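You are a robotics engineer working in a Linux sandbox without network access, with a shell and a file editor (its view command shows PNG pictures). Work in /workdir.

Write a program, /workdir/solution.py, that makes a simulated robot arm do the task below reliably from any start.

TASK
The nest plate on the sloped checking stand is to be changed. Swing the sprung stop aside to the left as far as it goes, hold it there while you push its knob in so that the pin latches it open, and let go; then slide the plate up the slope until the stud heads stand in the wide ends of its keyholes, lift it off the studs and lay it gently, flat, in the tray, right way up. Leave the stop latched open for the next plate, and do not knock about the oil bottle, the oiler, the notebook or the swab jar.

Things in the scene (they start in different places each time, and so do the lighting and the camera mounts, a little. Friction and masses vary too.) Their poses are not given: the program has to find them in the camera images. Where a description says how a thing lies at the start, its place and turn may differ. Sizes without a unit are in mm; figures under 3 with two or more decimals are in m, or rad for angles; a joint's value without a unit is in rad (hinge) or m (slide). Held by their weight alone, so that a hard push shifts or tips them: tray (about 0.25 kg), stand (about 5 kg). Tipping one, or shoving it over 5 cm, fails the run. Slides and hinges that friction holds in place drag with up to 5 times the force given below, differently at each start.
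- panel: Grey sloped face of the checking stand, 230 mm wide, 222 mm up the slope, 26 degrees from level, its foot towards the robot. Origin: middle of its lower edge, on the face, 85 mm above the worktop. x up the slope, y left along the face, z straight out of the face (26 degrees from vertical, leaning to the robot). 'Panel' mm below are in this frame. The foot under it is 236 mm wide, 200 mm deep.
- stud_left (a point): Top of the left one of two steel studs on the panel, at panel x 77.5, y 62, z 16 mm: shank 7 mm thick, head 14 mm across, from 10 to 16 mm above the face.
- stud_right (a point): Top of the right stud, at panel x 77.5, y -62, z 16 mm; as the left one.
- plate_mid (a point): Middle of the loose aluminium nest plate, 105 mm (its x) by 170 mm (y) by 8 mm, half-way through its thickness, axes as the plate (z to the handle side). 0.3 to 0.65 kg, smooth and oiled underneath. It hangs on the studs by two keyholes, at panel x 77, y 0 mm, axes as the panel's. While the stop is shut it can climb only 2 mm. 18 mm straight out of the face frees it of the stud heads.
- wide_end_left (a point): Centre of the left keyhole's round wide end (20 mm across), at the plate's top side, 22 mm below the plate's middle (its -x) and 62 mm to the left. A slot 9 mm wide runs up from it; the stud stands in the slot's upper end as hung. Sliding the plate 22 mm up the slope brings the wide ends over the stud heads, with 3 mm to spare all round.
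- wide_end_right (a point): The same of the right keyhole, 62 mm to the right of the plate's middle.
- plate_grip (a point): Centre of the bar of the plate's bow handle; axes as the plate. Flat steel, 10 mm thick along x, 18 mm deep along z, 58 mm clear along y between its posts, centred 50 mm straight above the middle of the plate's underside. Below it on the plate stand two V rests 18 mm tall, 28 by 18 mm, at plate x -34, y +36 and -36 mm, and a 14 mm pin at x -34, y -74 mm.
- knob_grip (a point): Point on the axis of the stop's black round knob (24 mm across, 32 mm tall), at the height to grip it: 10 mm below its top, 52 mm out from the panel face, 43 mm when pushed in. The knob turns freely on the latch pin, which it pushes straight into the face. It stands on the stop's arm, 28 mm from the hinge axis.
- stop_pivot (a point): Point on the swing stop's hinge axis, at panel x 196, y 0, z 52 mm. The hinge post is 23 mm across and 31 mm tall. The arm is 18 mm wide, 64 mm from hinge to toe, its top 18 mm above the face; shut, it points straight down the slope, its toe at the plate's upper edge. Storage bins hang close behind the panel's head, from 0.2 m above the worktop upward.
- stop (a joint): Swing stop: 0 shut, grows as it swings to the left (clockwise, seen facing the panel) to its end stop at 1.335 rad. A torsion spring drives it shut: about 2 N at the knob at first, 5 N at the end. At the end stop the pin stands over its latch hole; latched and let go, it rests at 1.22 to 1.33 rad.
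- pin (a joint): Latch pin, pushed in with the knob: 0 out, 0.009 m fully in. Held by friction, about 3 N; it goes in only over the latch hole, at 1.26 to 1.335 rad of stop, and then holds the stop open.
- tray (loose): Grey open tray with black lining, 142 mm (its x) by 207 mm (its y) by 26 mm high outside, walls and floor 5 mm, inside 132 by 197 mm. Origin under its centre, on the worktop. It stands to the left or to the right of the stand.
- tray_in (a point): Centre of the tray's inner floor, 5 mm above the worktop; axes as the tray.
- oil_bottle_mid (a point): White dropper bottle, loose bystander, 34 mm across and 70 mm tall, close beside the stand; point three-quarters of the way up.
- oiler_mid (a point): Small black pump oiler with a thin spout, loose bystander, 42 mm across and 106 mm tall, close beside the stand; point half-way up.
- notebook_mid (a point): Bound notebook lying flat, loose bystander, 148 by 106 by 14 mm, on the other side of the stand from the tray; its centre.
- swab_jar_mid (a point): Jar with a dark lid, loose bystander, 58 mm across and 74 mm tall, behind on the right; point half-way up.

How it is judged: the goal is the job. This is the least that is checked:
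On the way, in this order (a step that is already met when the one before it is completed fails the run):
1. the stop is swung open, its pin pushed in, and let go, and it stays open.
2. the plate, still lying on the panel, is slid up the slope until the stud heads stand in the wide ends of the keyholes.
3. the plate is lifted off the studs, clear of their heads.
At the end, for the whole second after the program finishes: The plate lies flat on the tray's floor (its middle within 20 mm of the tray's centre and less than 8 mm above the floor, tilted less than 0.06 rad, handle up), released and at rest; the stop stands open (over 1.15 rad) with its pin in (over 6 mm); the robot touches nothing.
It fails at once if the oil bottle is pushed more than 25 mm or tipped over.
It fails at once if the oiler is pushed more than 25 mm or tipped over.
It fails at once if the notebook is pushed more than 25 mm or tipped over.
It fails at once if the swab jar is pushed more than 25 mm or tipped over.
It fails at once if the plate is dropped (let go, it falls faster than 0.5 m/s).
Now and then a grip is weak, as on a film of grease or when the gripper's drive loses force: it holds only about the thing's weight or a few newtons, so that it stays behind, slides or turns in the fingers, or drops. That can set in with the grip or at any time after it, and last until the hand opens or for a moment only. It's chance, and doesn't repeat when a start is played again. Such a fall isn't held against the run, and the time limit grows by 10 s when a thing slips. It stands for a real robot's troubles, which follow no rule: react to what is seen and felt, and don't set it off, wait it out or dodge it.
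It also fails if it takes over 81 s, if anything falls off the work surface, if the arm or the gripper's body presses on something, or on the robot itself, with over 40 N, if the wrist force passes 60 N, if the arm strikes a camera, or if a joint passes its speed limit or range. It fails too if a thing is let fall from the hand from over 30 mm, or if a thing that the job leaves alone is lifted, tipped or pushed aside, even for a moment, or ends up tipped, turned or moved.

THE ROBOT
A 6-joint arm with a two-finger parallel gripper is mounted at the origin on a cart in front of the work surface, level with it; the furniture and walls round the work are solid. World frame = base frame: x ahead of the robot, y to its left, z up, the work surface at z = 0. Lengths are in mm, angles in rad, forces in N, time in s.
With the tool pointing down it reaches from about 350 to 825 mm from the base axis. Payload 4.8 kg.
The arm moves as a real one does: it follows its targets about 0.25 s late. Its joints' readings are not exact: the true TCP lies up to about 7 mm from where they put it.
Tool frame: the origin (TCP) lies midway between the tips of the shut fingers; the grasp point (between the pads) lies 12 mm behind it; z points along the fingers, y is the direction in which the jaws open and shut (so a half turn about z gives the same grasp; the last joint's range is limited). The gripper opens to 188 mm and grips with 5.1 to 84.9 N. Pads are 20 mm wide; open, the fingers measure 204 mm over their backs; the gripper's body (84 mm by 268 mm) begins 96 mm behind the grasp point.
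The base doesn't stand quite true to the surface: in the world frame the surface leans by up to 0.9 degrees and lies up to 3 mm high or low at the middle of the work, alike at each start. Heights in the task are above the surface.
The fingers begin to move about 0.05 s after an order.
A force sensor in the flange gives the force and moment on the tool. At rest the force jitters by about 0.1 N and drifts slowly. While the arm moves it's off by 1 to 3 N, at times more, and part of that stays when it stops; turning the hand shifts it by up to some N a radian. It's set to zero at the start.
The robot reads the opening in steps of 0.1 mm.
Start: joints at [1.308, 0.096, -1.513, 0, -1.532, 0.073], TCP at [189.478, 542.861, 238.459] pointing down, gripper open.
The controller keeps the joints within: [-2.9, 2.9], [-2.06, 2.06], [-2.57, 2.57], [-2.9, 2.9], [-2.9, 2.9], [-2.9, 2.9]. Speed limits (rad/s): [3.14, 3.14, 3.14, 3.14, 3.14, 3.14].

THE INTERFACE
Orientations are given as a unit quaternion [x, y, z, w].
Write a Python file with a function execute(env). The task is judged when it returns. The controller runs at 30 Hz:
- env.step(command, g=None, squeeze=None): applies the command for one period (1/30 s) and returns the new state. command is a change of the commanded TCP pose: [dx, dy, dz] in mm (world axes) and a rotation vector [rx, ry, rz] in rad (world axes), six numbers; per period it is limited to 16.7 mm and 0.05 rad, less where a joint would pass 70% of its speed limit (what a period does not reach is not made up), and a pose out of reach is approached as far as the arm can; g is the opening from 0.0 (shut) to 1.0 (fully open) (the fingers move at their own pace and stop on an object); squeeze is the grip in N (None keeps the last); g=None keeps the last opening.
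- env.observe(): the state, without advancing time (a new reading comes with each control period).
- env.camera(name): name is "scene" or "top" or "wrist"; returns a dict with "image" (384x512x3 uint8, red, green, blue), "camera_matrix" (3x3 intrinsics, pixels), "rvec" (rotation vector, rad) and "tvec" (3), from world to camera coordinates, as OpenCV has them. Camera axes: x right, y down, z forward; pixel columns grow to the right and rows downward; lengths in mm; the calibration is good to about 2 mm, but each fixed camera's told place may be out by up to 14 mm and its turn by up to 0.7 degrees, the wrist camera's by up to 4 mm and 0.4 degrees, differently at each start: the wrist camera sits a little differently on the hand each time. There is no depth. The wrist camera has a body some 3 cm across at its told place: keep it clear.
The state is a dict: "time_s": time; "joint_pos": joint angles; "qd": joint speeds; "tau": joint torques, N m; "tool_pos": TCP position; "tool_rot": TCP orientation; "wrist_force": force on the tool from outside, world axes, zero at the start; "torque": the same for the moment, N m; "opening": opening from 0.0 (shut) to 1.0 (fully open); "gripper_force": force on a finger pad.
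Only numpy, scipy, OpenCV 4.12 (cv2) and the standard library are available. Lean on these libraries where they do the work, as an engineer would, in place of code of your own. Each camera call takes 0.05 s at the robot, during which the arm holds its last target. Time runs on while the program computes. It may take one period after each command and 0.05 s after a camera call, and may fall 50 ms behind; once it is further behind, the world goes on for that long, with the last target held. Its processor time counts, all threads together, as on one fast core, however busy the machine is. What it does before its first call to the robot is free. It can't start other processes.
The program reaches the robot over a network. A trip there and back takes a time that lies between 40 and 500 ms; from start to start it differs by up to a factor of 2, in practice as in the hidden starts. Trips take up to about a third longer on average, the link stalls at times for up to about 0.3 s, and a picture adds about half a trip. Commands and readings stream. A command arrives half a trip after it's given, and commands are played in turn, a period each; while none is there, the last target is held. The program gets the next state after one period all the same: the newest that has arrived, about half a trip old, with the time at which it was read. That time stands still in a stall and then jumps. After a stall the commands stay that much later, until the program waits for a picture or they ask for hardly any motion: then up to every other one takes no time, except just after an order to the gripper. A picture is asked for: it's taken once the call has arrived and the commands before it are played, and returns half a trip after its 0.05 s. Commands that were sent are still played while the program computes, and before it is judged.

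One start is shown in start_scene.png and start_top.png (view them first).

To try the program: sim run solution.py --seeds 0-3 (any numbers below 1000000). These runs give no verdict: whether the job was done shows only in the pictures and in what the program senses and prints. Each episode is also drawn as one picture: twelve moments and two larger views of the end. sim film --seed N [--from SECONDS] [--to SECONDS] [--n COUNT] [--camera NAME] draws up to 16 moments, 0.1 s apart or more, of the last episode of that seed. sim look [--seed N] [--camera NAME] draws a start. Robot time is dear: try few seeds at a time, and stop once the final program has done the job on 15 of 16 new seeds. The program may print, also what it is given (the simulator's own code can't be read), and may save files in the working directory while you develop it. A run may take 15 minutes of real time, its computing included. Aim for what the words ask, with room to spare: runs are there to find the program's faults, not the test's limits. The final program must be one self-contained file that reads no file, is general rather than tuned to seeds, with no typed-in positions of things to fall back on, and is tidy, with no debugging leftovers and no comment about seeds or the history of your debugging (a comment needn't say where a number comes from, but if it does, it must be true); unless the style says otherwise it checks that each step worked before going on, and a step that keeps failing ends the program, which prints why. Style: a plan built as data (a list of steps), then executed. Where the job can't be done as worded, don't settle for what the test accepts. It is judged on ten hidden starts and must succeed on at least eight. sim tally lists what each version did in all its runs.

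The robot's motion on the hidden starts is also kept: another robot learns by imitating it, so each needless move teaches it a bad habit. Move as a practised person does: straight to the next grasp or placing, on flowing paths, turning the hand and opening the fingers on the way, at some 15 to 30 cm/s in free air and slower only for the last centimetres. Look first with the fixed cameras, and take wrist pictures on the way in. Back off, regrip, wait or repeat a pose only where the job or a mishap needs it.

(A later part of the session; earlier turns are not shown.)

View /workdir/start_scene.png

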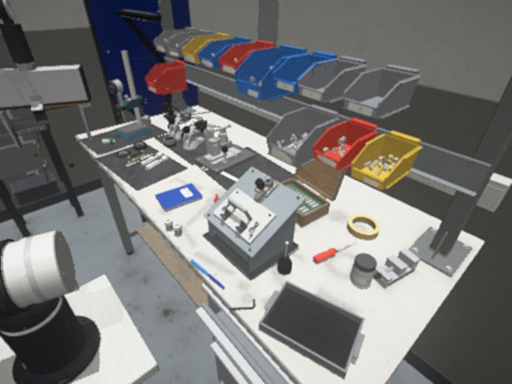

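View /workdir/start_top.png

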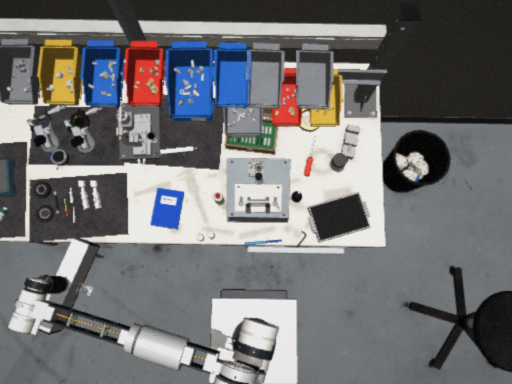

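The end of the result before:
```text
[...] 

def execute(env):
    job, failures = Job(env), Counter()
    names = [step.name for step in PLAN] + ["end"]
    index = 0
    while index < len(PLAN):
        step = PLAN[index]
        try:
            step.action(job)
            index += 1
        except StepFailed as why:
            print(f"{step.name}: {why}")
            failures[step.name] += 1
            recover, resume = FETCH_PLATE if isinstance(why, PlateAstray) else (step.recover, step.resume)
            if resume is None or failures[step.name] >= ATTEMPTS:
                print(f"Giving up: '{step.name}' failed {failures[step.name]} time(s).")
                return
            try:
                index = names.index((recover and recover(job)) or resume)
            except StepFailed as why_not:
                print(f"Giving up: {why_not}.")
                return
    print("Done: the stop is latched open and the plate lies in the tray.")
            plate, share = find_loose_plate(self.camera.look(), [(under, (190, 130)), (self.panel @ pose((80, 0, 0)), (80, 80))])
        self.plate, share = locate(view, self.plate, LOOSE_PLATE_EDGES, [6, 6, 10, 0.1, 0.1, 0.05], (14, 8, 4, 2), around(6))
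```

```bash
cd /workdir && cat -n solution.py | sed -n 1,430p
```

```bash
cd /workdir && cat -n solution.py | sed -n 430,900p; cat ed.py
```

```text
     1	"""Latch the swing stop open, unhook the nest plate from its studs and lay it in the tray.
     2	
     3	Lengths are in mm, angles in rad, forces in N. Poses are 4x4 matrices. The plate's frame has
     4	its origin in the middle of its underside; all other frames are those of the task.
     5	The job is the list PLAN at the end of this file.
     6	"""
     7	from collections import Counter, namedtuple
     8	
     9	import cv2
    10	import numpy as np
    11	from scipy.interpolate import BSpline
    12	from scipy.optimize import least_squares
    13	from scipy.spatial.transform import Rotation
    14	
    15	RATE = 30.0
    16	FULL_OPENING = 188.0
    17	
    18	SLOPE = np.radians(26)
    19	PANEL_HEIGHT = 85.0
    20	HINGE_X = 196.0
    21	KNOB_ARM = 28.0
    22	KNOB_WIDTH = 24.0
    23	STOP_END = 1.335
    24	STOP_LATCHED = 1.23
    25	STOP_OPEN = 1.15
    26	PIN_TRAVEL = 9.0
    27	PLATE_HUNG_X = 77.0
    28	PLATE_FREE_X = 99.5     # the wide ends are over the studs
    29	BAR_WIDTH = 10.0
    30	TRAY_FLOOR = 5.0
    31	
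    32	KNOB_TIP_Z = 45.0       # fingertips over the panel: they stay above the hinge post with the pin in
    33	BAR_TIP_Z = 28.0        # fingertips over the plate's underside: the pads cover the whole bar
    34	KNOB_SQUEEZE = 45.0
    35	BAR_SQUEEZE = 55.0
    36	JAW_GAP = 50.0
    37	PICTURE_RUN_IN = 14.0   # travelled slowly before a wrist picture, which would be blurred otherwise
    38	ATTEMPTS = 4
    39	
    40	
    41	class StepFailed(Exception):
    42	    """A step's check did not pass; the message says why."""
    43	
    44	
    45	class PlateAstray(StepFailed):
    46	    """The plate is not where it should be, and has to be looked for."""
    47	
    48	
    49	# ---------------------------------------------------------------- poses
    50	
    51	inv = np.linalg.inv
    52	
    53	
    54	def pose(position=(0, 0, 0), rotvec=(0, 0, 0)):
    55	    T = np.eye(4)
    56	    T[:3, :3] = cv2.Rodrigues(np.array(rotvec, float))[0]
    57	    T[:3, 3] = position
    58	    return T
    59	
    60	
    61	def turn(angle):
    62	    return pose(rotvec=(0, 0, angle))
    63	
    64	
    65	def nudge(x):
    66	    return pose(x[:3], x[3:6])
    67	
    68	
    69	def rotvec_of(T):
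    70	    return Rotation.from_matrix(T[:3, :3]).as_rotvec()
    71	
    72	
    73	def yaw_of(T):
    74	    return np.arctan2(T[1, 0], T[0, 0])
    75	
    76	
    77	def apply(T, points):
    78	    return np.asarray(points, float) @ T[:3, :3].T + T[:3, 3]
    79	
    80	
    81	def shifted(T, offset):
    82	    return pose(offset) @ T
    83	
    84	
    85	def knob_xy(angle):
    86	    return np.array([HINGE_X - KNOB_ARM * np.cos(angle), KNOB_ARM * np.sin(angle)])
    87	
    88	
    89	POINT_DOWN = pose(rotvec=(np.pi, 0, 0))
    90	END_TANGENT = np.array([np.sin(STOP_END), np.cos(STOP_END), 0])    # the knob's way at the end stop
    91	PANEL_ON_STAND = pose((0, 0, PANEL_HEIGHT), (0, -SLOPE, 0))
    92	
    93	
    94	# ---------------------------------------------------------------- models
    95	
    96	def rectangle(x0, x1, y0, y1, z):
    97	    return np.array([[x0, y0, z], [x1, y0, z], [x1, y1, z], [x0, y1, z]], float)
    98	
    99	
   100	def circle(x, y, z, radius, n=24):
   101	    a = np.arange(n) * 2 * np.pi / n
   102	    return np.c_[x + radius * np.cos(a), y + radius * np.sin(a), np.full(n, z)]
   103	
   104	
   105	def edge(a, b, spacing, polarity):
   106	    """Samples along a-b, as rows of point, direction and polarity (+1: brighter on the left, 0: either)."""
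   107	    a, b = np.array(a, float), np.array(b, float)
   108	    length = np.linalg.norm(b - a)
   109	    n = max(1, int(length / spacing))
   110	    t = (np.arange(n)[:, None] + 0.5) / n
   111	    return np.c_[a + t * (b - a), np.tile((b - a) / length, (n, 1)), np.full(n, polarity)]
   112	
   113	
   114	def outline(corners, spacing, polarity):
   115	    return np.vstack([edge(a, b, spacing, polarity) for a, b in zip(corners, np.roll(corners, -1, 0))])
   116	
   117	
   118	def pad_edges(gap):
   119	    """Outlines of the two dark finger pads as the wrist camera sees them, in the tool frame."""
   120	    half, tip, root = 9.2, -2.2, -62.9
   121	    parts = []
   122	    for side in (-1, 1):
   123	        face, back = side * (gap / 2 - 0.2), side * (gap / 2 + 2.9)
   124	        corners = [(half, back, root), (half, back, tip), (half, face, tip),
   125	                   (-half, face, tip), (-half, face, root), (-half, back, root)]
   126	        parts += [edge(a, b, 1.4 if a[2] == b[2] else 2.5, -side) for a, b in zip(corners, corners[1:])]
   127	    return np.vstack(parts)
   128	
   129	
   130	def knob_edges(away):
   131	    """Silhouette of the knob, pin out, for a camera that looks at it along the direction `away`."""
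   132	    top, bottom = (outline(circle(0, 0, z, 12.2, 48), 5, -1) for z in (57.5, 35.5))
   133	    return np.vstack([top[top[:, :2] @ away > 0], bottom[bottom[:, :2] @ away < 0]])
   134	
   135	
   136	PLATE_TOP = rectangle(-52.5, 52.5, -85, 85, 8)
   137	PLATE_EDGES = outline(PLATE_TOP, 4, 1)
   138	LOOSE_PLATE_EDGES = np.vstack([outline(PLATE_TOP, 4, 0)]
   139	                              + [outline(circle(-22, y, 8, 10, 16), 5, 0) for y in (-62, 62)]    # wide ends
   140	                              + [outline(circle(42, y, 10, 4.3, 10), 5, -1) for y in (-72, 72)])  # screws
   141	PANEL_EDGES = outline(rectangle(0.25, 221.75, -114.75, 114.75, -2), 5, 0)   # its rim is rounded off
   142	STAND_EDGES = np.vstack([outline(apply(PANEL_ON_STAND, corners), 6, 0)
   143	                         for corners in (rectangle(0, 222, -115, 115, -2), PLATE_TOP + (PLATE_HUNG_X, 0, 0))])
   144	TRAY_EDGES = outline(rectangle(-66.5, 66.5, -99, 99, 23), 4, -1)   # inner side of the rim
   145	
   146	# Flat-shaded faces (corners, grey level), painted in order, for the coarse search.
   147	PLATE_FACES = [(PLATE_TOP, 225), (rectangle(-48, -20, 27, 45, 26), 70), (rectangle(-48, -20, -45, -27, 26), 70)]
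   148	LOOSE_PLATE_FACES = ([(rectangle(-62, 62, -95, 95, 0), 170)] + PLATE_FACES
   149	                     + [(circle(42, y, 10, 5), 70) for y in (-72, 72)]
   150	                     + [(circle(-22, y, 8, 10), 140) for y in (-62, 62)] + [(rectangle(-5, 5, -39, 39, 57), 170)])
   151	STAND_FACES = [(apply(PANEL_ON_STAND, corners), grey) for corners, grey in (
   152	    [(rectangle(0, 222, -115, 115, 0), 150), (circle(*knob_xy(0), 55, 13), 20)]
   153	    + [(corners + (PLATE_HUNG_X, 0, 0), grey) for corners, grey in PLATE_FACES])]
   154	TRAY_FACES = [(rectangle(-85, 85, -118, 118, 26), 200), (rectangle(-71, 71, -103.5, 103.5, 26), 120),
   155	              (rectangle(-66, 66, -98.5, 98.5, 26), 25)]
   156	
   157	
   158	# ---------------------------------------------------------------- vision
   159	
   160	class View:
   161	    """One picture, with the pose of its camera and a mask of the pixels worth reading."""
   162	
   163	    def __init__(self, shot):
   164	        self.rgb = shot["image"].astype(np.float32)
   165	        self.grey = cv2.cvtColor(self.rgb, cv2.COLOR_RGB2GRAY)
   166	        self.K = np.array(shot["camera_matrix"], float)
   167	        self.camera = inv(pose(np.ravel(shot["tvec"]), np.ravel(shot["rvec"])))
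   168	        self.mask = np.zeros(self.grey.shape, np.uint8)
   169	        self.mask[3:-3, 3:-3] = 1
   170	        self.tool = None
   171	
   172	    def project(self, points):
   173	        q = (points - self.camera[:3, 3]) @ self.camera[:3, :3] @ self.K.T
   174	        return q[..., :2] / q[..., 2:]
   175	
   176	    def hide(self, T, points):
   177	        cv2.fillConvexPoly(self.mask, cv2.convexHull(self.project(apply(T, points)).round().astype(np.int32)), 0)
   178	
   179	    def hide_hand(self, gap):
   180	        self.hide(self.tool, [(x, y, -110) for x in (-60, 24) for y in (-134, 134)])
   181	        for side in (-1, 1):
   182	            self.hide(self.tool, [(x, side * (gap / 2 + y), z) for x in (-13, 13)
   183	                                  for y, z in ((-3, 3), (11, 3), (-3, -110), (22, -110))])
   184	
   185	    @staticmethod
   186	    def sample(image, pixels):
   187	        pixels = pixels.astype(np.float32)
   188	        return cv2.remap(image, pixels[..., 0], pixels[..., 1], cv2.INTER_CUBIC, borderMode=cv2.BORDER_REPLICATE)
   189	
   190	    def find_edges(self, T, edges, reach):
   191	        """Search across each edge sample. Returns points, pixels, normals and the number in view."""
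   192	        points = apply(T, edges[:, :3])
   193	        pixels = self.project(points)
   194	        column, row = np.clip(pixels.round().astype(int), 0, np.array(self.mask.shape[::-1]) - 1).T
   195	        seen = self.mask[row, column] > 0
   196	        edges, points, pixels = edges[seen], points[seen], pixels[seen]
   197	        if not len(edges):
   198	            return edges[:, :3], pixels, pixels, 0
   199	        along = self.project(points + edges[:, 3:6] @ T[:3, :3].T) - pixels
   200	        along /= np.linalg.norm(along, axis=1, keepdims=True)
   201	        across = np.c_[along[:, 1], -along[:, 0]]
   202	        s = np.arange(-reach - 1, reach + 1.01, 0.5)
   203	        profile = sum(self.sample(self.rgb, (pixels + k * along)[:, None] + s[:, None] * across[:, None])
   204	                      for k in (-1, 0, 1)) / 3
   205	        change = profile[:, 2:] - profile[:, :-2]
   206	        strength = np.where(edges[:, 6:] == 0, np.sqrt((change ** 2).mean(2)), change.mean(2) * edges[:, 6:])
   207	        before, here, after, s = strength[:, :-2], strength[:, 1:-1], strength[:, 2:], s[2:-2]
   208	        score = np.minimum(here, 25) * ((here >= after) & (here > before)) * np.exp(-0.5 * (s / reach) ** 2)
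   209	        best = np.arange(len(edges)), score.argmax(1)
   210	        bend = np.minimum(before[best] - 2 * here[best] + after[best], -1e-6)
   211	        offset = s[best[1]] + 0.25 * (before[best] - after[best]) / bend
   212	        found = score[best] > 4
   213	        return edges[found, :3], (pixels + offset[:, None] * across)[found], across[found], len(edges)
   214	
   215	
   216	def align(layout, spread, reaches, starts=((),)):
   217	    """Fit parameters, expected within `spread` of zero, so that model edges lie on the pictures' edges.
   218	
   219	    layout(x) lists (view, pose, edges); `reaches` are the shrinking search distances in pixels;
   220	    `starts` are leading parameters to begin from, tried until one fits well.
   221	    Returns x and the share of the edges in view that fit; at least a third count as in view.
   222	    """
   223	    spread = np.array(spread, float)
   224	
   225	    def misfit(x):
   226	        return np.concatenate([((view.project(apply(T, points)) - pixels) * across).sum(1)
   227	                               for (view, T, _), (points, pixels, across, _) in zip(layout(x), matches)])
   228	
   229	    best_x, best_share = None, -1.0
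   230	    for start in starts:
   231	        x = np.r_[start, np.zeros(len(spread) - len(start))]
   232	        for reach in reaches:
   233	            matches = [view.find_edges(T, edges, reach) for view, T, edges in layout(x)]
   234	            for scale in (reach, max(reach / 4, 0.5)):
   235	                weights = 1 / np.hypot(1, misfit(x) / scale)
   236	                x = x + spread * least_squares(lambda d: np.r_[weights * misfit(x + spread * d), x / spread + d],
   237	                                               np.zeros(len(x)), method="lm", xtol=1e-2, ftol=1e-2).x
   238	        in_view = max(sum(match[3] for match in matches), sum(len(edges) for _, _, edges in layout(x)) / 3)
   239	        share = np.sum(np.abs(misfit(x)) < 1) / in_view
   240	        if share > best_share:
   241	            best_x, best_share = x, share
   242	        if share > 0.87:
   243	            break
   244	    return best_x, best_share
   245	
   246	
   247	def around(*distances):
   248	    """Starts for align(): no shift, then shifts by these distances along x and y."""
   249	    return [(0, 0)] + [shift for d in distances for shift in ((d, 0), (-d, 0), (0, d), (0, -d))]
   250	
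   251	
   252	def locate(view, guess, edges, spread, reaches, starts=((),)):
   253	    """Refine the pose of a rigid thing; `spread` is in the thing's own axes."""
   254	    x, share = align(lambda x: [(view, guess @ nudge(x), edges)], spread, reaches, starts)
   255	    return guess @ nudge(x), share
   256	
   257	
   258	def search(view, faces, level, ground, extent, yaws, cell=4.0):
   259	    """Template search for a thing that stands on the xy plane of `ground`, within `extent` of its origin.
   260	
   261	    The picture is flattened at the height `level`. Returns the best pose and its score.
   262	    """
   263	    eye = apply(inv(ground), view.camera[:3, 3])
   264	    shapes = []
   265	    for yaw in yaws:
   266	        rays = [apply(turn(yaw), corners) - eye for corners, _ in faces]
   267	        shapes.append([(eye + r * (level - eye[2]) / r[:, 2:])[:, :2] / cell for r in rays])
   268	    steps = np.ceil(np.array(extent) / cell)
   269	    corners = np.vstack([np.vstack(shape) for shape in shapes])
   270	    low, high = np.floor(corners.min(0)), np.ceil(corners.max(0))
   271	    xs, ys = (np.arange(a, b + 1) * cell for a, b in zip(low - steps, high + steps))
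   272	    grid = np.stack(np.meshgrid(xs, ys, [level], indexing="ij"), -1)[:, :, 0]
   273	    picture = np.where(view.mask, view.grey, np.float32(np.median(view.grey)))
   274	    plan = view.sample(picture, view.project(apply(ground, grid)))
   275	    best_score, best_pose = -1.0, ground
   276	    for yaw, shape in zip(yaws, shapes):
   277	        template = np.zeros((high - low + 1).astype(int), np.float32)
   278	        for polygon, (_, grey) in zip(shape, faces):
   279	            cv2.fillPoly(template, [np.round((polygon - low)[:, ::-1] * 16).astype(np.int32)], grey, shift=4)
   280	        scores = cv2.matchTemplate(plan, template, cv2.TM_CCOEFF_NORMED, mask=(template > 0).astype(np.float32))
   281	        _, score, _, (j, i) = cv2.minMaxLoc(np.nan_to_num(scores, posinf=0, neginf=0))
   282	        if score > best_score:
   283	            best_score, best_pose = score, ground @ pose((*((i, j) - steps) * cell, 0), (0, 0, yaw))
   284	    return best_pose, best_score
   285	
   286	
   287	def fit_panel_and_plate(view, panel, plate, spread, plate_spread, reaches):
   288	    """Refine the panel's pose and the pose, in the panel's frame, of the plate lying on it."""
   289	    def poses(x):
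   290	        return panel @ nudge(x), plate @ pose(x[6:9], (0, 0, x[9]))
   291	
   292	    def layout(x):
   293	        new_panel, new_plate = poses(x)
   294	        return [(view, new_panel, PANEL_EDGES), (view, new_panel @ new_plate, PLATE_EDGES)]
   295	
   296	    x, share = align(layout, [*spread, *plate_spread], reaches, around(spread[0] / 2))
   297	    if share < 0.65:
   298	        raise StepFailed("the panel and the plate were not recognised in the wrist picture")
   299	    return poses(x)
   300	
   301	
   302	def find_loose_plate(view, grounds):
   303	    """Look for the plate, handle up, on or leaning over the given (ground, extent)s. Returns pose and share."""
   304	    leans = [()] + [(0, 0, 20, *lean) for lean in ((0.25, 0), (-0.25, 0), (0, 0.35), (0, -0.35))]
   305	    found = []
   306	    for ground, extent in grounds:
   307	        guess, _ = search(view, LOOSE_PLATE_FACES, 12, ground, extent, np.radians(np.arange(0, 360, 10)))
   308	        found.append(locate(view, guess, LOOSE_PLATE_EDGES, [15, 15, 30, 0.3, 0.3, 0.2], (12, 10, 7, 4, 2), leans))
   309	    return max(found, key=lambda result: result[1])
   310	
   311	
   312	def measure_stop(view, panel):
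   313	    """The stop's angle and how far its pin is in, from the place of the black knob."""
   314	    angles = np.linspace(0, STOP_END, 28)
   315	    discs = np.array([np.vstack([circle(*knob_xy(a), 45, r) for r in (4, 8, 11)]) for a in angles])
   316	    angle = angles[view.sample(view.grey, view.project(apply(panel, discs))).mean(1).argmin()]
   317	    edges = knob_edges(knob_xy(angle) - apply(inv(panel), view.camera[:3, 3])[:2])
   318	
   319	    def fit(angle, angle_spread):
   320	        def layout(x):
   321	            knob = knob_xy(angle + x[0]) + (0, x[2])
   322	            return [(view, panel @ pose((*knob, x[1] - PIN_TRAVEL)), edges)]
   323	
   324	        x, share = align(layout, [angle_spread, 10, 0.5], (6, 5, 3, 2), [(), (0, PIN_TRAVEL), (0.08, 0), (-0.08, 0)])
   325	        if share < 0.4:
   326	            raise StepFailed("the knob was not recognised")
   327	        return angle + x[0], PIN_TRAVEL - x[1]
   328	
   329	    angle, depth = fit(angle, 0.2)
   330	    # Angle and depth look much alike; knowing where the spring holds a latched stop tells them apart.
   331	    return fit(STOP_LATCHED, 0.008) if angle > STOP_OPEN else (angle, depth)
   332	
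   333	
   334	class WristCamera:
   335	    """The wrist camera, its mounting corrected by the look of the finger pads in its own pictures."""
   336	
   337	    def __init__(self, arm):
   338	        self.arm = arm
   339	        shot = arm.env.camera("wrist")
   340	        self.told_mount = inv(arm.tool) @ View(shot).camera
   341	        self.mount = None
   342	        self.pad_shots = [(shot, arm.gap)]
   343	
   344	    def calibrate(self):
   345	        pads = [(View(shot), pad_edges(gap)) for shot, gap in self.pad_shots]
   346	        for view, _ in pads:
   347	            view.camera = np.eye(4)
   348	
   349	        def layout(x):
   350	            tool = inv(self.told_mount @ nudge(x))
   351	            return [(view, tool, edges) for view, edges in pads]
   352	
   353	        x, share = align(layout, [2, 2, 2, 0.003, 0.003, 0.003], (10, 6, 3, 2), around(2.5))
   354	        if share < 0.6:
   355	            raise StepFailed("the finger pads were not recognised in the wrist picture")
   356	        self.mount = self.told_mount @ nudge(x)
   357	
   358	    def look(self):
   359	        shot = self.arm.picture("wrist")
   360	        if self.mount is None:
   361	            self.pad_shots.append((shot, self.arm.gap))
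   362	            self.calibrate()
   363	        view = View(shot)
   364	        view.tool = view.camera @ inv(self.told_mount)
   365	        view.camera = view.tool @ self.mount
   366	        view.hide_hand(self.arm.gap)
   367	        return view
   368	
   369	
   370	# ---------------------------------------------------------------- motion
   371	
   372	def timed(poses_at, speed, gentle=(0, 0), slow=50.0):
   373	    """One pose per control period along poses_at(0..1), from rest to rest.
   374	
   375	    The first and last `gentle` mm are travelled at the `slow` speed (one for both, or one for each).
   376	    """
   377	    acceleration, turn_speed = 600.0, 1.35
   378	    u = np.linspace(0, 1, 600)
   379	    positions, rotations = poses_at(u)
   380	    travel = np.linalg.norm(np.diff(positions, axis=0), axis=1)
   381	    effort = np.hypot(travel, (rotations[1:] * rotations[:-1].inv()).magnitude() * speed / turn_speed) + 1e-6
   382	    done = np.cumsum(effort) - effort / 2
   383	    left = effort.sum() - done
   384	    limit = np.minimum(speed, np.sqrt(2 * acceleration * np.minimum(done, left)))
   385	    for distance, zone, pace in zip((done, left), gentle, np.broadcast_to(slow, 2)):
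   386	        if zone:
   387	            limit = np.minimum(limit, np.sqrt(pace ** 2 + 2 * acceleration * np.maximum(distance - zone, 0)))
   388	    times = np.r_[0, np.cumsum(effort / limit)]
   389	    ticks = np.linspace(0, times[-1], int(np.ceil(times[-1] * RATE)) + 1)[1:]
   390	    positions, rotations = poses_at(np.interp(ticks, times, u))
   391	    return [pose(p, r) for p, r in zip(positions, rotations.as_rotvec())]
   392	
   393	
   394	class Arm:
   395	    """Streams poses to the controller and keeps the newest readings."""
   396	
   397	    def __init__(self, env):
   398	        self.env = env
   399	        self.state = env.observe()
   400	        self.target = self.tool
   401	        self.order = {}
   402	        self.forces = [np.zeros(3)]
   403	
   404	    @property
   405	    def tool(self):
   406	        return pose(self.state["tool_pos"], Rotation.from_quat(self.state["tool_rot"]).as_rotvec())
   407	
   408	    @property
   409	    def gap(self):
   410	        return self.state["opening"] * FULL_OPENING
   411	
   412	    def force(self, periods=3):
   413	        return np.median(self.forces[-periods:], axis=0)
   414	
   415	    def picture(self, name):
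   416	        shot = self.env.camera(name)
   417	        self.state = self.env.observe()
   418	        return shot
   419	
   420	    def jaws(self, gap, squeeze=None):
   421	        self.order = {"g": gap / FULL_OPENING, "squeeze": squeeze}
   422	
   423	    def send(self, T):
   424	        command = np.r_[T[:3, 3] - self.target[:3, 3], rotvec_of(T @ inv(self.target))]
   425	        self.state = self.env.step(command, **self.order)
   426	        self.target = T
   427	        self.forces.append(np.array(self.state["wrist_force"]))
   428	
   429	    def wait(self, seconds, until=lambda: False):
   430	        """Hold the pose for some seconds at most; returns whether until() came true."""
```

```text
   430	        """Hold the pose for some seconds at most; returns whether until() came true."""
   431	        for _ in range(round(seconds * RATE)):
   432	            if until():
   433	                return True
   434	            self.send(self.target)
   435	        return until()
   436	
   437	    def settle(self):
   438	        """Wait until the arm, which runs behind its commands, has come to rest."""
   439	        self.wait(0.4)
   440	        self.wait(0.8, lambda: np.abs(self.state["qd"]).max() < 0.012)
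   441	
   442	    def follow(self, poses, watch=lambda: None):
   443	        for T in poses:
   444	            self.send(T)
   445	            watch()
   446	
   447	    def path(self, goal, via=(), speed=270.0, gentle=(0, 0), slow=50.0, turning=(0, 1)):
   448	        """Poses to `goal` on a smooth curve that cuts the corners at the `via` points.
   449	
   450	        The hand turns over the part of the way given by `turning`.
   451	        """
   452	        points = np.array([self.target[:3, 3], *via, goal[:3, 3]])
   453	        degree = min(2, len(points) - 1)
   454	        curve = BSpline(np.r_[[0] * degree, np.linspace(0, 1, len(points) - degree + 1), [1] * degree], points, degree)
   455	        t = np.linspace(0, 1, 400)
   456	        length = np.r_[0, np.cumsum(np.linalg.norm(np.diff(curve(t), axis=0), axis=1) + 1e-9)]
   457	        start, swing = Rotation.from_matrix(self.target[:3, :3]), rotvec_of(goal @ inv(self.target))
   458	
   459	        def poses_at(u):
   460	            w = np.clip((u - turning[0]) / (turning[1] - turning[0]), 0, 1)
   461	            return (curve(np.interp(u * length[-1], length, t)),
   462	                    Rotation.from_rotvec(np.outer(w * w * (3 - 2 * w), swing)) * start)
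   463	
   464	        return timed(poses_at, speed, gentle, slow)
   465	
   466	    def move(self, goal, watch=lambda: None, **shape):
   467	        self.follow(self.path(goal, **shape), watch)
   468	
   469	    def creep(self, direction, speed, distance, until):
   470	        """Move on slowly for a distance at most; returns whether until() came true."""
   471	        for _ in range(round(distance / speed * RATE)):
   472	            if until():
   473	                return True
   474	            self.send(shifted(self.target, direction * speed / RATE))
   475	        return self.wait(0.5, until)
   476	
   477	    def grip(self, width, squeeze, what):
   478	        self.jaws(0, squeeze)
   479	        self.wait(1.0, lambda: self.gap < 2 or (self.gap < width + 1 and self.state["gripper_force"] > 4))
   480	        self.wait(0.1)
   481	        if abs(self.gap - width) > 3:
   482	            raise StepFailed(f"the jaws closed to {self.gap:.1f} mm, not on {what}")
   483	
   484	    def release(self, width, gap=JAW_GAP):
   485	        self.jaws(gap)
   486	        if not self.wait(1.5, lambda: self.gap > width + 5):
   487	            raise StepFailed("the jaws did not open")
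   488	
   489	
   490	# ---------------------------------------------------------------- the job
   491	
   492	class Job:
   493	    """What is known of the scene, and the actions that the plan is made of."""
   494	
   495	    def __init__(self, env):
   496	        self.arm = Arm(env)
   497	        self.camera = WristCamera(self.arm)
   498	        self.rough_stand = self.rough_tray = None
   499	        self.panel = self.tray = self.plate = None
   500	        self.hung = True            # the studs stand in the plate's keyholes
   501	        self.stop_angle = self.pin_depth = 0.0
   502	        self.side = 1               # +1 if the tray is on the left, -1 if on the right
   503	        self.grasp = None           # the tool's pose in the plate's frame
   504	        self.grip_point = None      # the TCP's place on the panel when the knob was gripped
   505	        self.idle_force = None      # the force reading just before the last grip
   506	        self.lift_start = None      # the target from which the plate was lifted
   507	        self.route = iter(())       # what is left of the way to the tray
   508	
   509	    # -- helpers
   510	
   511	    def on_panel(self, T):
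   512	        return apply(inv(self.panel), T[:3, 3])
   513	
   514	    def load(self):
   515	        """Force on the tool since the last grip began, in the panel's axes."""
   516	        return (self.arm.force() - self.idle_force) @ self.panel[:3, :3]
   517	
   518	    def place_tray(self):
   519	        """Correct the tray's pose from the top picture by what the wrist camera has shown of the stand."""
   520	        stand = self.panel @ inv(PANEL_ON_STAND)
   521	        lean = pose(stand[:3, 3], np.cross((0, 0, 1), stand[:3, 2]))
   522	        self.tray = lean @ shifted(self.rough_tray, -self.rough_stand[:3, 3])
   523	
   524	    def choose_grasp(self):
   525	        """Jaws across the bar, with the wrist camera on the side that leads on the way to the tray."""
   526	        heading = self.side * self.tray[:3, 1] + (0.5, 0, 0)
   527	        quarter = np.copysign(np.pi / 2, self.plate[:3, 1] @ heading)
   528	        self.grasp = pose((0, 0, BAR_TIP_Z)) @ turn(quarter) @ POINT_DOWN
   529	
   530	    def berth(self):
   531	        """The plate's pose on the tray's floor."""
   532	        return self.tray @ pose((0, 0, TRAY_FLOOR)) @ turn(0 if self.grasp[1, 0] * self.side > 0 else np.pi)
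   533	
   534	    def over_tray(self):
   535	        """The tool's pose, clear of the bystanders, from which the tray's far end shows beyond the plate."""
   536	        return self.tray @ pose((0, -25 * self.side, 193)) @ turn(self.side * np.pi / 2) @ POINT_DOWN
   537	
   538	    def refit_stand(self, view, plate, plate_spread):
   539	        """Measure the panel again, and the plate expected at the pose `plate`."""
   540	        plate = inv(self.panel) @ plate
   541	        self.panel, plate = fit_panel_and_plate(view, self.panel, pose((*plate[:2, 3], 0), (0, 0, yaw_of(plate))),
   542	                                                [4, 4, 4, 0.003, 0.003, 0.006], plate_spread, (8, 5, 3, 2))
   543	        self.plate = self.panel @ plate
   544	
   545	    def check_plate_held(self):
   546	        if self.arm.gap < BAR_WIDTH - 4:
   547	            raise PlateAstray("the plate slipped out of the fingers")
   548	
   549	    def plate_in_tray(self):
   550	        error = inv(self.tray @ pose((0, 0, TRAY_FLOOR))) @ self.plate
   551	        offset, height, tilt = np.linalg.norm(error[:2, 3]), error[2, 3], np.linalg.norm(error[:2, 2])
   552	        print(f"plate: {offset:.1f} mm from the tray's centre, {height:.1f} mm over its floor, tilted {tilt:.3f} rad")
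   553	        return offset < 17 and height < 6 and tilt < 0.045
   554	
   555	    # -- looking
   556	
   557	    def survey(self):
   558	        """Find the stand and the tray in the top picture."""
   559	        arm = self.arm
   560	        arm.send(shifted(arm.target, (0, 0, 0.3)))    # the first command makes the servos take up their slack
   561	        view = View(arm.picture("top"))
   562	        settled = arm.state["time_s"] + 0.75
   563	        reach, extent = pose((520, 0, 0)), (170, 500)
   564	        stand, stand_score = search(view, STAND_FACES, 130, reach, extent, np.radians(np.arange(-30, 31, 5)))
   565	        tray, tray_score = search(view, TRAY_FACES, 26, reach, extent, np.radians(np.arange(-48, 49, 8)))
   566	        arm.wait(1.5, lambda: arm.state["time_s"] > settled)
   567	        arm.target = arm.tool
   568	        if stand_score < 0.4 or tray_score < 0.6:
   569	            raise StepFailed("the stand or the tray was not found in the top picture")
   570	        flat = [8, 8, 0.1, 1e-3, 1e-3, 0.08]
   571	        self.rough_stand, _ = locate(view, stand, STAND_EDGES, flat, (2, 2))
   572	        self.rough_tray, _ = locate(view, tray, TRAY_EDGES, flat, (3, 2))
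   573	        self.side = 1 if (inv(stand) @ tray)[1, 3] > 0 else -1
   574	
   575	    def approach_stand(self):
   576	        panel = self.rough_stand @ PANEL_ON_STAND
   577	        self.arm.jaws(JAW_GAP)
   578	        self.arm.move(panel @ pose((120, 0, 155)) @ POINT_DOWN, via=[apply(panel, (95, 20, 200))],
   579	                      gentle=(0, PICTURE_RUN_IN))
   580	
   581	    def sight_stand(self):
   582	        """Measure the panel, the plate and the stop with the wrist camera."""
   583	        view = self.camera.look()
   584	        stand, _ = search(view, STAND_FACES, 130, self.rough_stand, (45, 45), [0], cell=2.5)
   585	        self.panel, plate = fit_panel_and_plate(view, stand @ PANEL_ON_STAND, pose((PLATE_HUNG_X, 0, 0)),
   586	                                                [15, 15, 15, 0.015, 0.015, 0.04], [0.3, 0.5, 0.05, 0.003],
   587	                                                (14, 10, 6, 3, 2))
   588	        self.plate = self.panel @ plate
   589	        self.place_tray()
   590	        self.stop_angle, _ = measure_stop(view, self.panel)
   591	
   592	    # -- the stop
   593	
   594	    def grip_knob(self):
   595	        arm = self.arm
   596	        self.stop_angle = np.clip(self.stop_angle, 0, STOP_END)
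   597	        self.pin_depth = np.clip(self.pin_depth, 0, PIN_TRAVEL) if self.stop_angle > STOP_OPEN else 0.0
   598	        x, y = knob_xy(self.stop_angle)
   599	        goal = self.panel @ pose((x, y, KNOB_TIP_Z - self.pin_depth)) @ POINT_DOWN
   600	        turning_back = np.linalg.norm(rotvec_of(goal @ inv(arm.target))) > 0.3
   601	        via = [(x - 22, y, 125), (x - 10, y, 85)] if turning_back else [(x - 22, y, 95)]
   602	        arm.move(goal, via=apply(self.panel, via), gentle=(0, 15), slow=60, turning=(0, 0.65))
   603	        arm.wait(0.3)
   604	        self.idle_force = arm.force(6)
   605	        arm.grip(KNOB_WIDTH, KNOB_SQUEEZE, "the knob")
   606	        self.grip_point = self.on_panel(arm.tool)
   607	
   608	    def swing_stop(self):
   609	        """Follow the knob's arc, leading it a little because the arm gives, until the end stop is felt."""
   610	        arm, axes = self.arm, self.panel[:3, :3]
   611	        start, first = arm.target, self.stop_angle
   612	        lead = (3.5 * END_TANGENT + (0, 0, 1.5)) * (1 - first / STOP_END)
   613	
   614	        def poses_at(u):
   615	            arc = np.c_[knob_xy(first + u * (STOP_END - first)).T - knob_xy(first), np.zeros(len(u))]
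   616	            return (start[:3, 3] + (arc + np.outer(np.sqrt(u), lead)) @ axes.T,
   617	                    Rotation.from_matrix(np.tile(start[:3, :3], (len(u), 1, 1))))
   618	
   619	        def beyond_end():
   620	            whole_way = np.r_[knob_xy(STOP_END) - knob_xy(first), 0]
   621	            return (self.on_panel(arm.tool) - self.grip_point - whole_way) @ END_TANGENT
   622	
   623	        def at_end_stop():
   624	            return beyond_end() > -0.3 and -self.load() @ END_TANGENT > 7
   625	
   626	        arm.follow(timed(poses_at, 40))
   627	        arm.creep(axes @ END_TANGENT, 4, 8, lambda: at_end_stop() or beyond_end() > 5)
   628	        if not at_end_stop():
   629	            raise StepFailed("the end stop was not felt")
   630	
   631	    def push_pin(self):
   632	        """Push the knob home. Pushing flexes the arm towards the end stop, so the lead is eased meanwhile."""
   633	        arm, axes = self.arm, self.panel[:3, :3]
   634	        way = PIN_TRAVEL - self.pin_depth
   635	
   636	        def pushed():
   637	            return self.grip_point[2] - self.on_panel(arm.tool)[2]
   638	
   639	        def home():
   640	            resistance = (arm.force() - arm.force(20)) @ axes[:, 2]
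   641	            left = way - pushed()
   642	            return left < 0.3 or (left < 1 and resistance > 2.5) or (left < 2.5 and self.load()[2] > 20)
   643	
   644	        drop = self.on_panel(arm.target)[2] - (KNOB_TIP_Z - PIN_TRAVEL)
   645	        arm.move(shifted(arm.target, axes @ ((0, 0, -drop) - 3 * END_TANGENT)), speed=25)
   646	        arm.creep(-axes[:, 2], 4, 7, lambda: home() or self.load()[2] > 28)
   647	        if not home():
   648	            raise StepFailed("the pin was not felt to go home")
   649	
   650	    def release_knob(self):
   651	        """Take the load off the arm, so that it does not spring forward, and open the jaws."""
   652	        arm = self.arm
   653	        arm.move(pose(arm.tool[:3, 3] - 0.5 * self.panel[:3, 2], rotvec_of(arm.target)), speed=30)
   654	        arm.wait(0.2)
   655	        arm.release(KNOB_WIDTH)
   656	
   657	    def approach_handle(self):
   658	        """Rise off the knob, and turn the hand on the way to the handle."""
   659	        self.choose_grasp()
   660	        x, y, _ = self.on_panel(self.arm.target)
   661	        self.arm.move(self.plate @ pose((-4, 0, 70)) @ self.grasp, via=[apply(self.panel, (x, y, 112))],
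   662	                      gentle=(0, PICTURE_RUN_IN), turning=(0.1, 1))
   663	
   664	    def sight_stop(self):
   665	        view = self.camera.look()
   666	        self.refit_stand(view, self.plate, [1, 1, 0.05, 0.01])
   667	        self.place_tray()
   668	        self.stop_angle, self.pin_depth = measure_stop(view, self.panel)
   669	
   670	    def check_latch(self):
   671	        print(f"stop: {self.stop_angle:.2f} rad open, pin {self.pin_depth:.1f} mm in")
   672	        if self.stop_angle < STOP_OPEN or self.pin_depth < 7:
   673	            raise StepFailed("the stop is not latched")
   674	
   675	    # -- the plate
   676	
   677	    def grip_handle(self):
   678	        """Come down on the handle, finishing up the slope so that no joint has to reverse for the slide."""
   679	        arm = self.arm
   680	        goal = self.plate @ pose((0.5, 0, 0)) @ self.grasp
   681	        via = [goal[:3, 3] + self.plate[:3, :3] @ (-14 * self.hung, 0, 12)]
   682	        arm.move(goal, via=via, gentle=(0, 15), slow=60, turning=(0, 0.6))
   683	        arm.wait(0.3)
   684	        self.idle_force = arm.force(6)
   685	        arm.grip(BAR_WIDTH, BAR_SQUEEZE, "the handle")
   686	        self.grasp[2, 3] = (inv(self.plate) @ arm.tool)[2, 3]
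   687	
   688	    def slide_plate(self):
   689	        """Slide the plate up the slope, and see that the stud heads stand in the wide ends.
   690	
   691	        The hand bears most of the weight: pressed on the panel, the arm would flex and stray.
   692	        """
   693	        if not self.hung:
   694	            return
   695	        arm, free = self.arm, pose((PLATE_FREE_X, 0, 0.5))
   696	        wide_ends = [(-22, 62, 0), (-22, -62, 0)]
   697	
   698	        def watch():
   699	            if np.linalg.norm(self.load()[:2]) > 22:
   700	                raise PlateAstray("the plate does not slide")
   701	
   702	        for _ in range(ATTEMPTS):
   703	            goal = self.panel @ free @ self.grasp
   704	            eased = arm.target[:3, 3] + (goal - arm.target)[:3, 3] / 8 + 0.8 * self.panel[:3, 2]
   705	            arm.move(goal, watch, via=[eased], speed=35)
   706	            arm.settle()
   707	            view = self.camera.look()
   708	            self.refit_stand(view, view.tool @ inv(self.grasp), [3, 3, 1, 0.02])
   709	            self.grasp = inv(self.plate) @ view.tool
   710	            misses = apply(inv(self.panel) @ self.plate, wide_ends) - apply(free, wide_ends)
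   711	            miss, pressure = np.linalg.norm(misses[:, :2], axis=1).max(), self.load()[2]
   712	            if miss < 1.8 and pressure < 10:
   713	                return
   714	            free = shifted(free, (0, 0, max(pressure, 0) / 12))
   715	        raise PlateAstray(f"the wide ends stand {miss:.1f} mm off the studs")
   716	
   717	    def check_grip(self):
   718	        if self.arm.state["gripper_force"] < 0.7 * BAR_SQUEEZE:
   719	            raise StepFailed(f"the grip has sagged to {self.arm.state['gripper_force']:.0f} N")
   720	
   721	    def lift_plate(self):
   722	        """Start on the way to the tray, straight out at first, until the plate is clear of the studs.
   723	
   724	        Off the studs it starts a little up the slope, as the arm swings down it when the shoulder reverses.
   725	        """
   726	        arm = self.arm
   727	        self.lift_start, start = arm.target, arm.target[:3, 3]
   728	        x, y, z = self.on_panel(self.plate)
   729	        if 0 < x < 222 and abs(y) < 115 and z > -10:
   730	            out = self.panel[:3, 2]
   731	            way = np.array([(0.9, 0, 3), (0.7, 0, 6), (-0.8, 0, 24), (-1, 0, 75), (-8, self.side * 130, 80)])
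   732	            way = way @ self.panel[:3, :3].T
   733	        else:
   734	            out = np.array([0, 0, 1])
   735	            way = np.outer((60, 200), out)
   736	        self.route = iter(arm.path(self.over_tray(), via=start + way, gentle=(22, PICTURE_RUN_IN), slow=(28, 50),
   737	                                   turning=(0.2, 0.95)))
   738	        for T in self.route:
   739	            arm.send(T)
   740	            self.check_plate_held()
   741	            if (arm.force() - self.idle_force) @ out < -18:
   742	                raise StepFailed("the plate caught as it was lifted")
   743	            risen = (arm.tool[:3, 3] - start) @ out
   744	            if risen < 2:
   745	                self.check_grip()
   746	            elif risen > 20:
   747	                return
   748	
   749	    def carry_plate(self):
   750	        self.arm.follow(self.route, self.check_plate_held)
   751	
   752	    def sight_tray(self):
   753	        """Measure the tray, and the plate in the hand, on the way in."""
   754	        view = self.camera.look()
   755	        self.check_plate_held()
   756	        plate, share = locate(view, view.tool @ inv(self.grasp), LOOSE_PLATE_EDGES, [0.5, 5, 10, 0.06, 0.003, 0.003],
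   757	                              (12, 6, 3, 2), [(), (0, 0, -12), (0, 0, -24), (0, 7, 0, 0.15), (0, -7, 0, -0.15)])
   758	        if share < 0.5:
   759	            raise StepFailed("the plate was not recognised in the hand")
   760	        self.grasp = inv(plate) @ view.tool
   761	        view.hide(plate, rectangle(-55, 55, -88, 88, 8))
   762	        tray, share = locate(view, self.tray, TRAY_EDGES, [10, 10, 2, 0.003, 0.003, 0.04], (12, 8, 4, 2), around(8, 20))
   763	        if share < 0.6:
   764	            raise StepFailed("the tray was not recognised in the wrist picture")
   765	        self.tray = tray
   766	
   767	    def lower_plate(self):
   768	        """Come down into the tray, and feel for its floor."""
   769	        arm, up = self.arm, self.tray[:3, 2]
   770	        laid = self.berth() @ self.grasp
   771	
   772	        def height():
   773	            return (arm.tool[:3, 3] - laid[:3, 3]) @ up
   774	
   775	        def support():
   776	            return (arm.force() - arm.force(30)) @ up
   777	
   778	        def watch():
   779	            self.check_plate_held()
   780	            if support() > 9:
   781	                raise StepFailed(f"the plate met something {height():.0f} mm above the tray's floor")
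   782	
   783	        def landed():
   784	            watch()
   785	            return height() < 8 and support() > 2.5
   786	
   787	        arm.move(shifted(laid, 3 * up), watch, via=[laid[:3, 3] + 140 * up, laid[:3, 3] + 70 * up],
   788	                 gentle=(0, 20), turning=(0, 0.6))
   789	        if not arm.creep(-up, 6, 15, landed):
   790	            raise StepFailed("the tray's floor was not felt")
   791	        arm.move(shifted(arm.target, (arm.tool[:3, 3] - arm.target[:3, 3]) @ up * up), speed=30)
   792	
   793	    def release_plate(self):
   794	        """Let go, rise, and see that the plate lies flat in the tray."""
   795	        arm = self.arm
   796	        arm.release(BAR_WIDTH)
   797	        arm.move(shifted(arm.target, (0, 0, 80)), gentle=(10, 0), slow=80)
   798	        arm.wait(0.3)
   799	        self.plate, share = locate(self.camera.look(), self.berth(), PLATE_EDGES,
   800	                                   [6, 6, 4, 0.04, 0.04, 0.05], (14, 8, 4, 2), around(8))
   801	        if share < 0.6 or not self.plate_in_tray():
   802	            raise PlateAstray("the plate does not lie flat in the tray")
   803	
   804	    # -- recoveries; one may return the name of a step to go on with in place of the usual one
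   805	
   806	    def steady(self):
   807	        self.arm.settle()
   808	
   809	    def back_off_knob(self):
   810	        """Let go, rise and see where the stop has come to rest."""
   811	        self.release_knob()
   812	        x, y, _ = self.on_panel(self.arm.target)
   813	        self.arm.move(self.panel @ pose((135, 0, 135)) @ POINT_DOWN, via=[apply(self.panel, (x, y, 100))],
   814	                      gentle=(0, PICTURE_RUN_IN))
   815	        self.sight_stop()
   816	        return "approach handle" if self.stop_angle > STOP_OPEN else None
   817	
   818	    def renew_grip(self):
   819	        """Open just enough to let go while the plate still rests on its support, and grip again."""
   820	        self.arm.release(BAR_WIDTH, BAR_WIDTH + 10)
   821	        self.arm.grip(BAR_WIDTH, BAR_SQUEEZE, "the handle")
   822	
   823	    def set_back(self):
   824	        self.arm.move(self.lift_start, speed=120, gentle=(0, 15))
   825	        self.arm.settle()
   826	
   827	    def rise_over_tray(self):
   828	        self.arm.move(self.over_tray(), via=[self.arm.target[:3, 3] * (1, 1, 0) + (0, 0, 190)], turning=(0.4, 1))
   829	        self.arm.settle()
   830	
   831	    def find_plate(self):
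   832	        """Open the hand, look for the plate from above, and come down over its handle."""
   833	        arm = self.arm
   834	        last = arm.tool[:3, 3]
   835	        if arm.gap > BAR_WIDTH - 4:
   836	            arm.move(pose(last, rotvec_of(arm.target)), speed=60)
   837	        arm.release(BAR_WIDTH)
   838	        worktop = self.panel @ inv(PANEL_ON_STAND)
   839	        level = rotvec_of(self.over_tray())
   840	        for x, y, _ in (last, apply(worktop, (-20, 0, 0)), self.tray[:3, 3]):
   841	            arm.move(pose((x, y, 270), level), via=[arm.target[:3, 3] - 90 * arm.target[:3, 2]], turning=(0.3, 1))
   842	            arm.settle()
   843	            under = worktop @ pose((*apply(inv(worktop), (x, y, 0))[:2] + (0, self.side * 30), 0))
   844	            plate, share = find_loose_plate(self.camera.look(), [(under, (190, 130)), (self.panel @ pose((80, 0, 0)), (80, 80))])
   845	            if share > 0.55 and plate[2, 2] > 0.7:
   846	                break
   847	        else:
   848	            raise StepFailed("the plate was not found lying handle up")
   849	        self.plate = plate
   850	        if self.plate_in_tray():
   851	            return "end"
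   852	        self.choose_grasp()
   853	        above = self.plate @ pose((0, 0, 80)) @ self.grasp
   854	        arm.move(above, via=[above[:3, 3] - 70 * above[:3, 2]], gentle=(0, PICTURE_RUN_IN), turning=(0, 0.8))
   855	        view = self.camera.look()
   856	        self.plate, share = locate(view, self.plate, LOOSE_PLATE_EDGES, [6, 6, 10, 0.1, 0.1, 0.05], (14, 8, 4, 2), around(6))
   857	        if share < 0.5:
   858	            raise StepFailed("the plate was not recognised from close by")
   859	        lying = inv(self.panel) @ self.plate
   860	        self.hung = (PLATE_HUNG_X - 5 < lying[0, 3] < PLATE_FREE_X + 10 and abs(lying[1, 3]) < 8 and lying[2, 3] < 6
   861	                     and np.linalg.norm(rotvec_of(lying)) < 0.15)
   862	        if self.hung:
   863	            self.refit_stand(view, self.plate, [3, 3, 0.05, 0.02])
   864	        return None
   865	
   866	
   867	# ---------------------------------------------------------------- the plan
   868	
   869	# A step's action does the work and checks it. If the check fails, `recover` is run and the plan
   870	# goes on at the step named `resume`. A plate that has gone astray is fetched, whatever the step.
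   871	Step = namedtuple("Step", "name action recover resume", defaults=(None, None))
   872	
   873	PLAN = [
   874	    Step("survey", Job.survey, Job.steady, "survey"),
   875	    Step("approach stand", Job.approach_stand),
   876	    Step("sight stand", Job.sight_stand, Job.steady, "sight stand"),
   877	    Step("grip knob", Job.grip_knob, Job.back_off_knob, "grip knob"),
   878	    Step("swing stop", Job.swing_stop, Job.back_off_knob, "grip knob"),
   879	    Step("push pin", Job.push_pin, Job.back_off_knob, "grip knob"),
   880	    Step("release knob", Job.release_knob),
   881	    Step("approach handle", Job.approach_handle),
   882	    Step("sight stop", Job.sight_stop, Job.steady, "sight stop"),
   883	    Step("check latch", Job.check_latch, None, "grip knob"),
   884	    Step("grip handle", Job.grip_handle, Job.find_plate, "grip handle"),
   885	    Step("slide plate", Job.slide_plate, Job.find_plate, "grip handle"),
   886	    Step("check grip", Job.check_grip, Job.renew_grip, "slide plate"),
   887	    Step("lift plate", Job.lift_plate, Job.set_back, "slide plate"),
   888	    Step("carry plate", Job.carry_plate),
   889	    Step("sight tray", Job.sight_tray, Job.rise_over_tray, "sight tray"),
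   890	    Step("lower plate", Job.lower_plate, Job.rise_over_tray, "sight tray"),
   891	    Step("release plate", Job.release_plate),
   892	]
   893	FETCH_PLATE = (Job.find_plate, "grip handle")
   894	
   895	
   896	def execute(env):
   897	    job, failures = Job(env), Counter()
   898	    names = [step.name for step in PLAN] + ["end"]
   899	    index = 0
   900	    while index < len(PLAN):
s=open('solution.py').read()
def rep(a,b):
    global s
    assert s.count(a)==1,(s.count(a),a);s=s.replace(a,b)
def cut(a,b,new):
    global s
    i=s.index(a);j=s.index(b,i) if b else len(s);s=s[:i]+new+s[j:]
def save(): open('solution.py','w').write(s)
```

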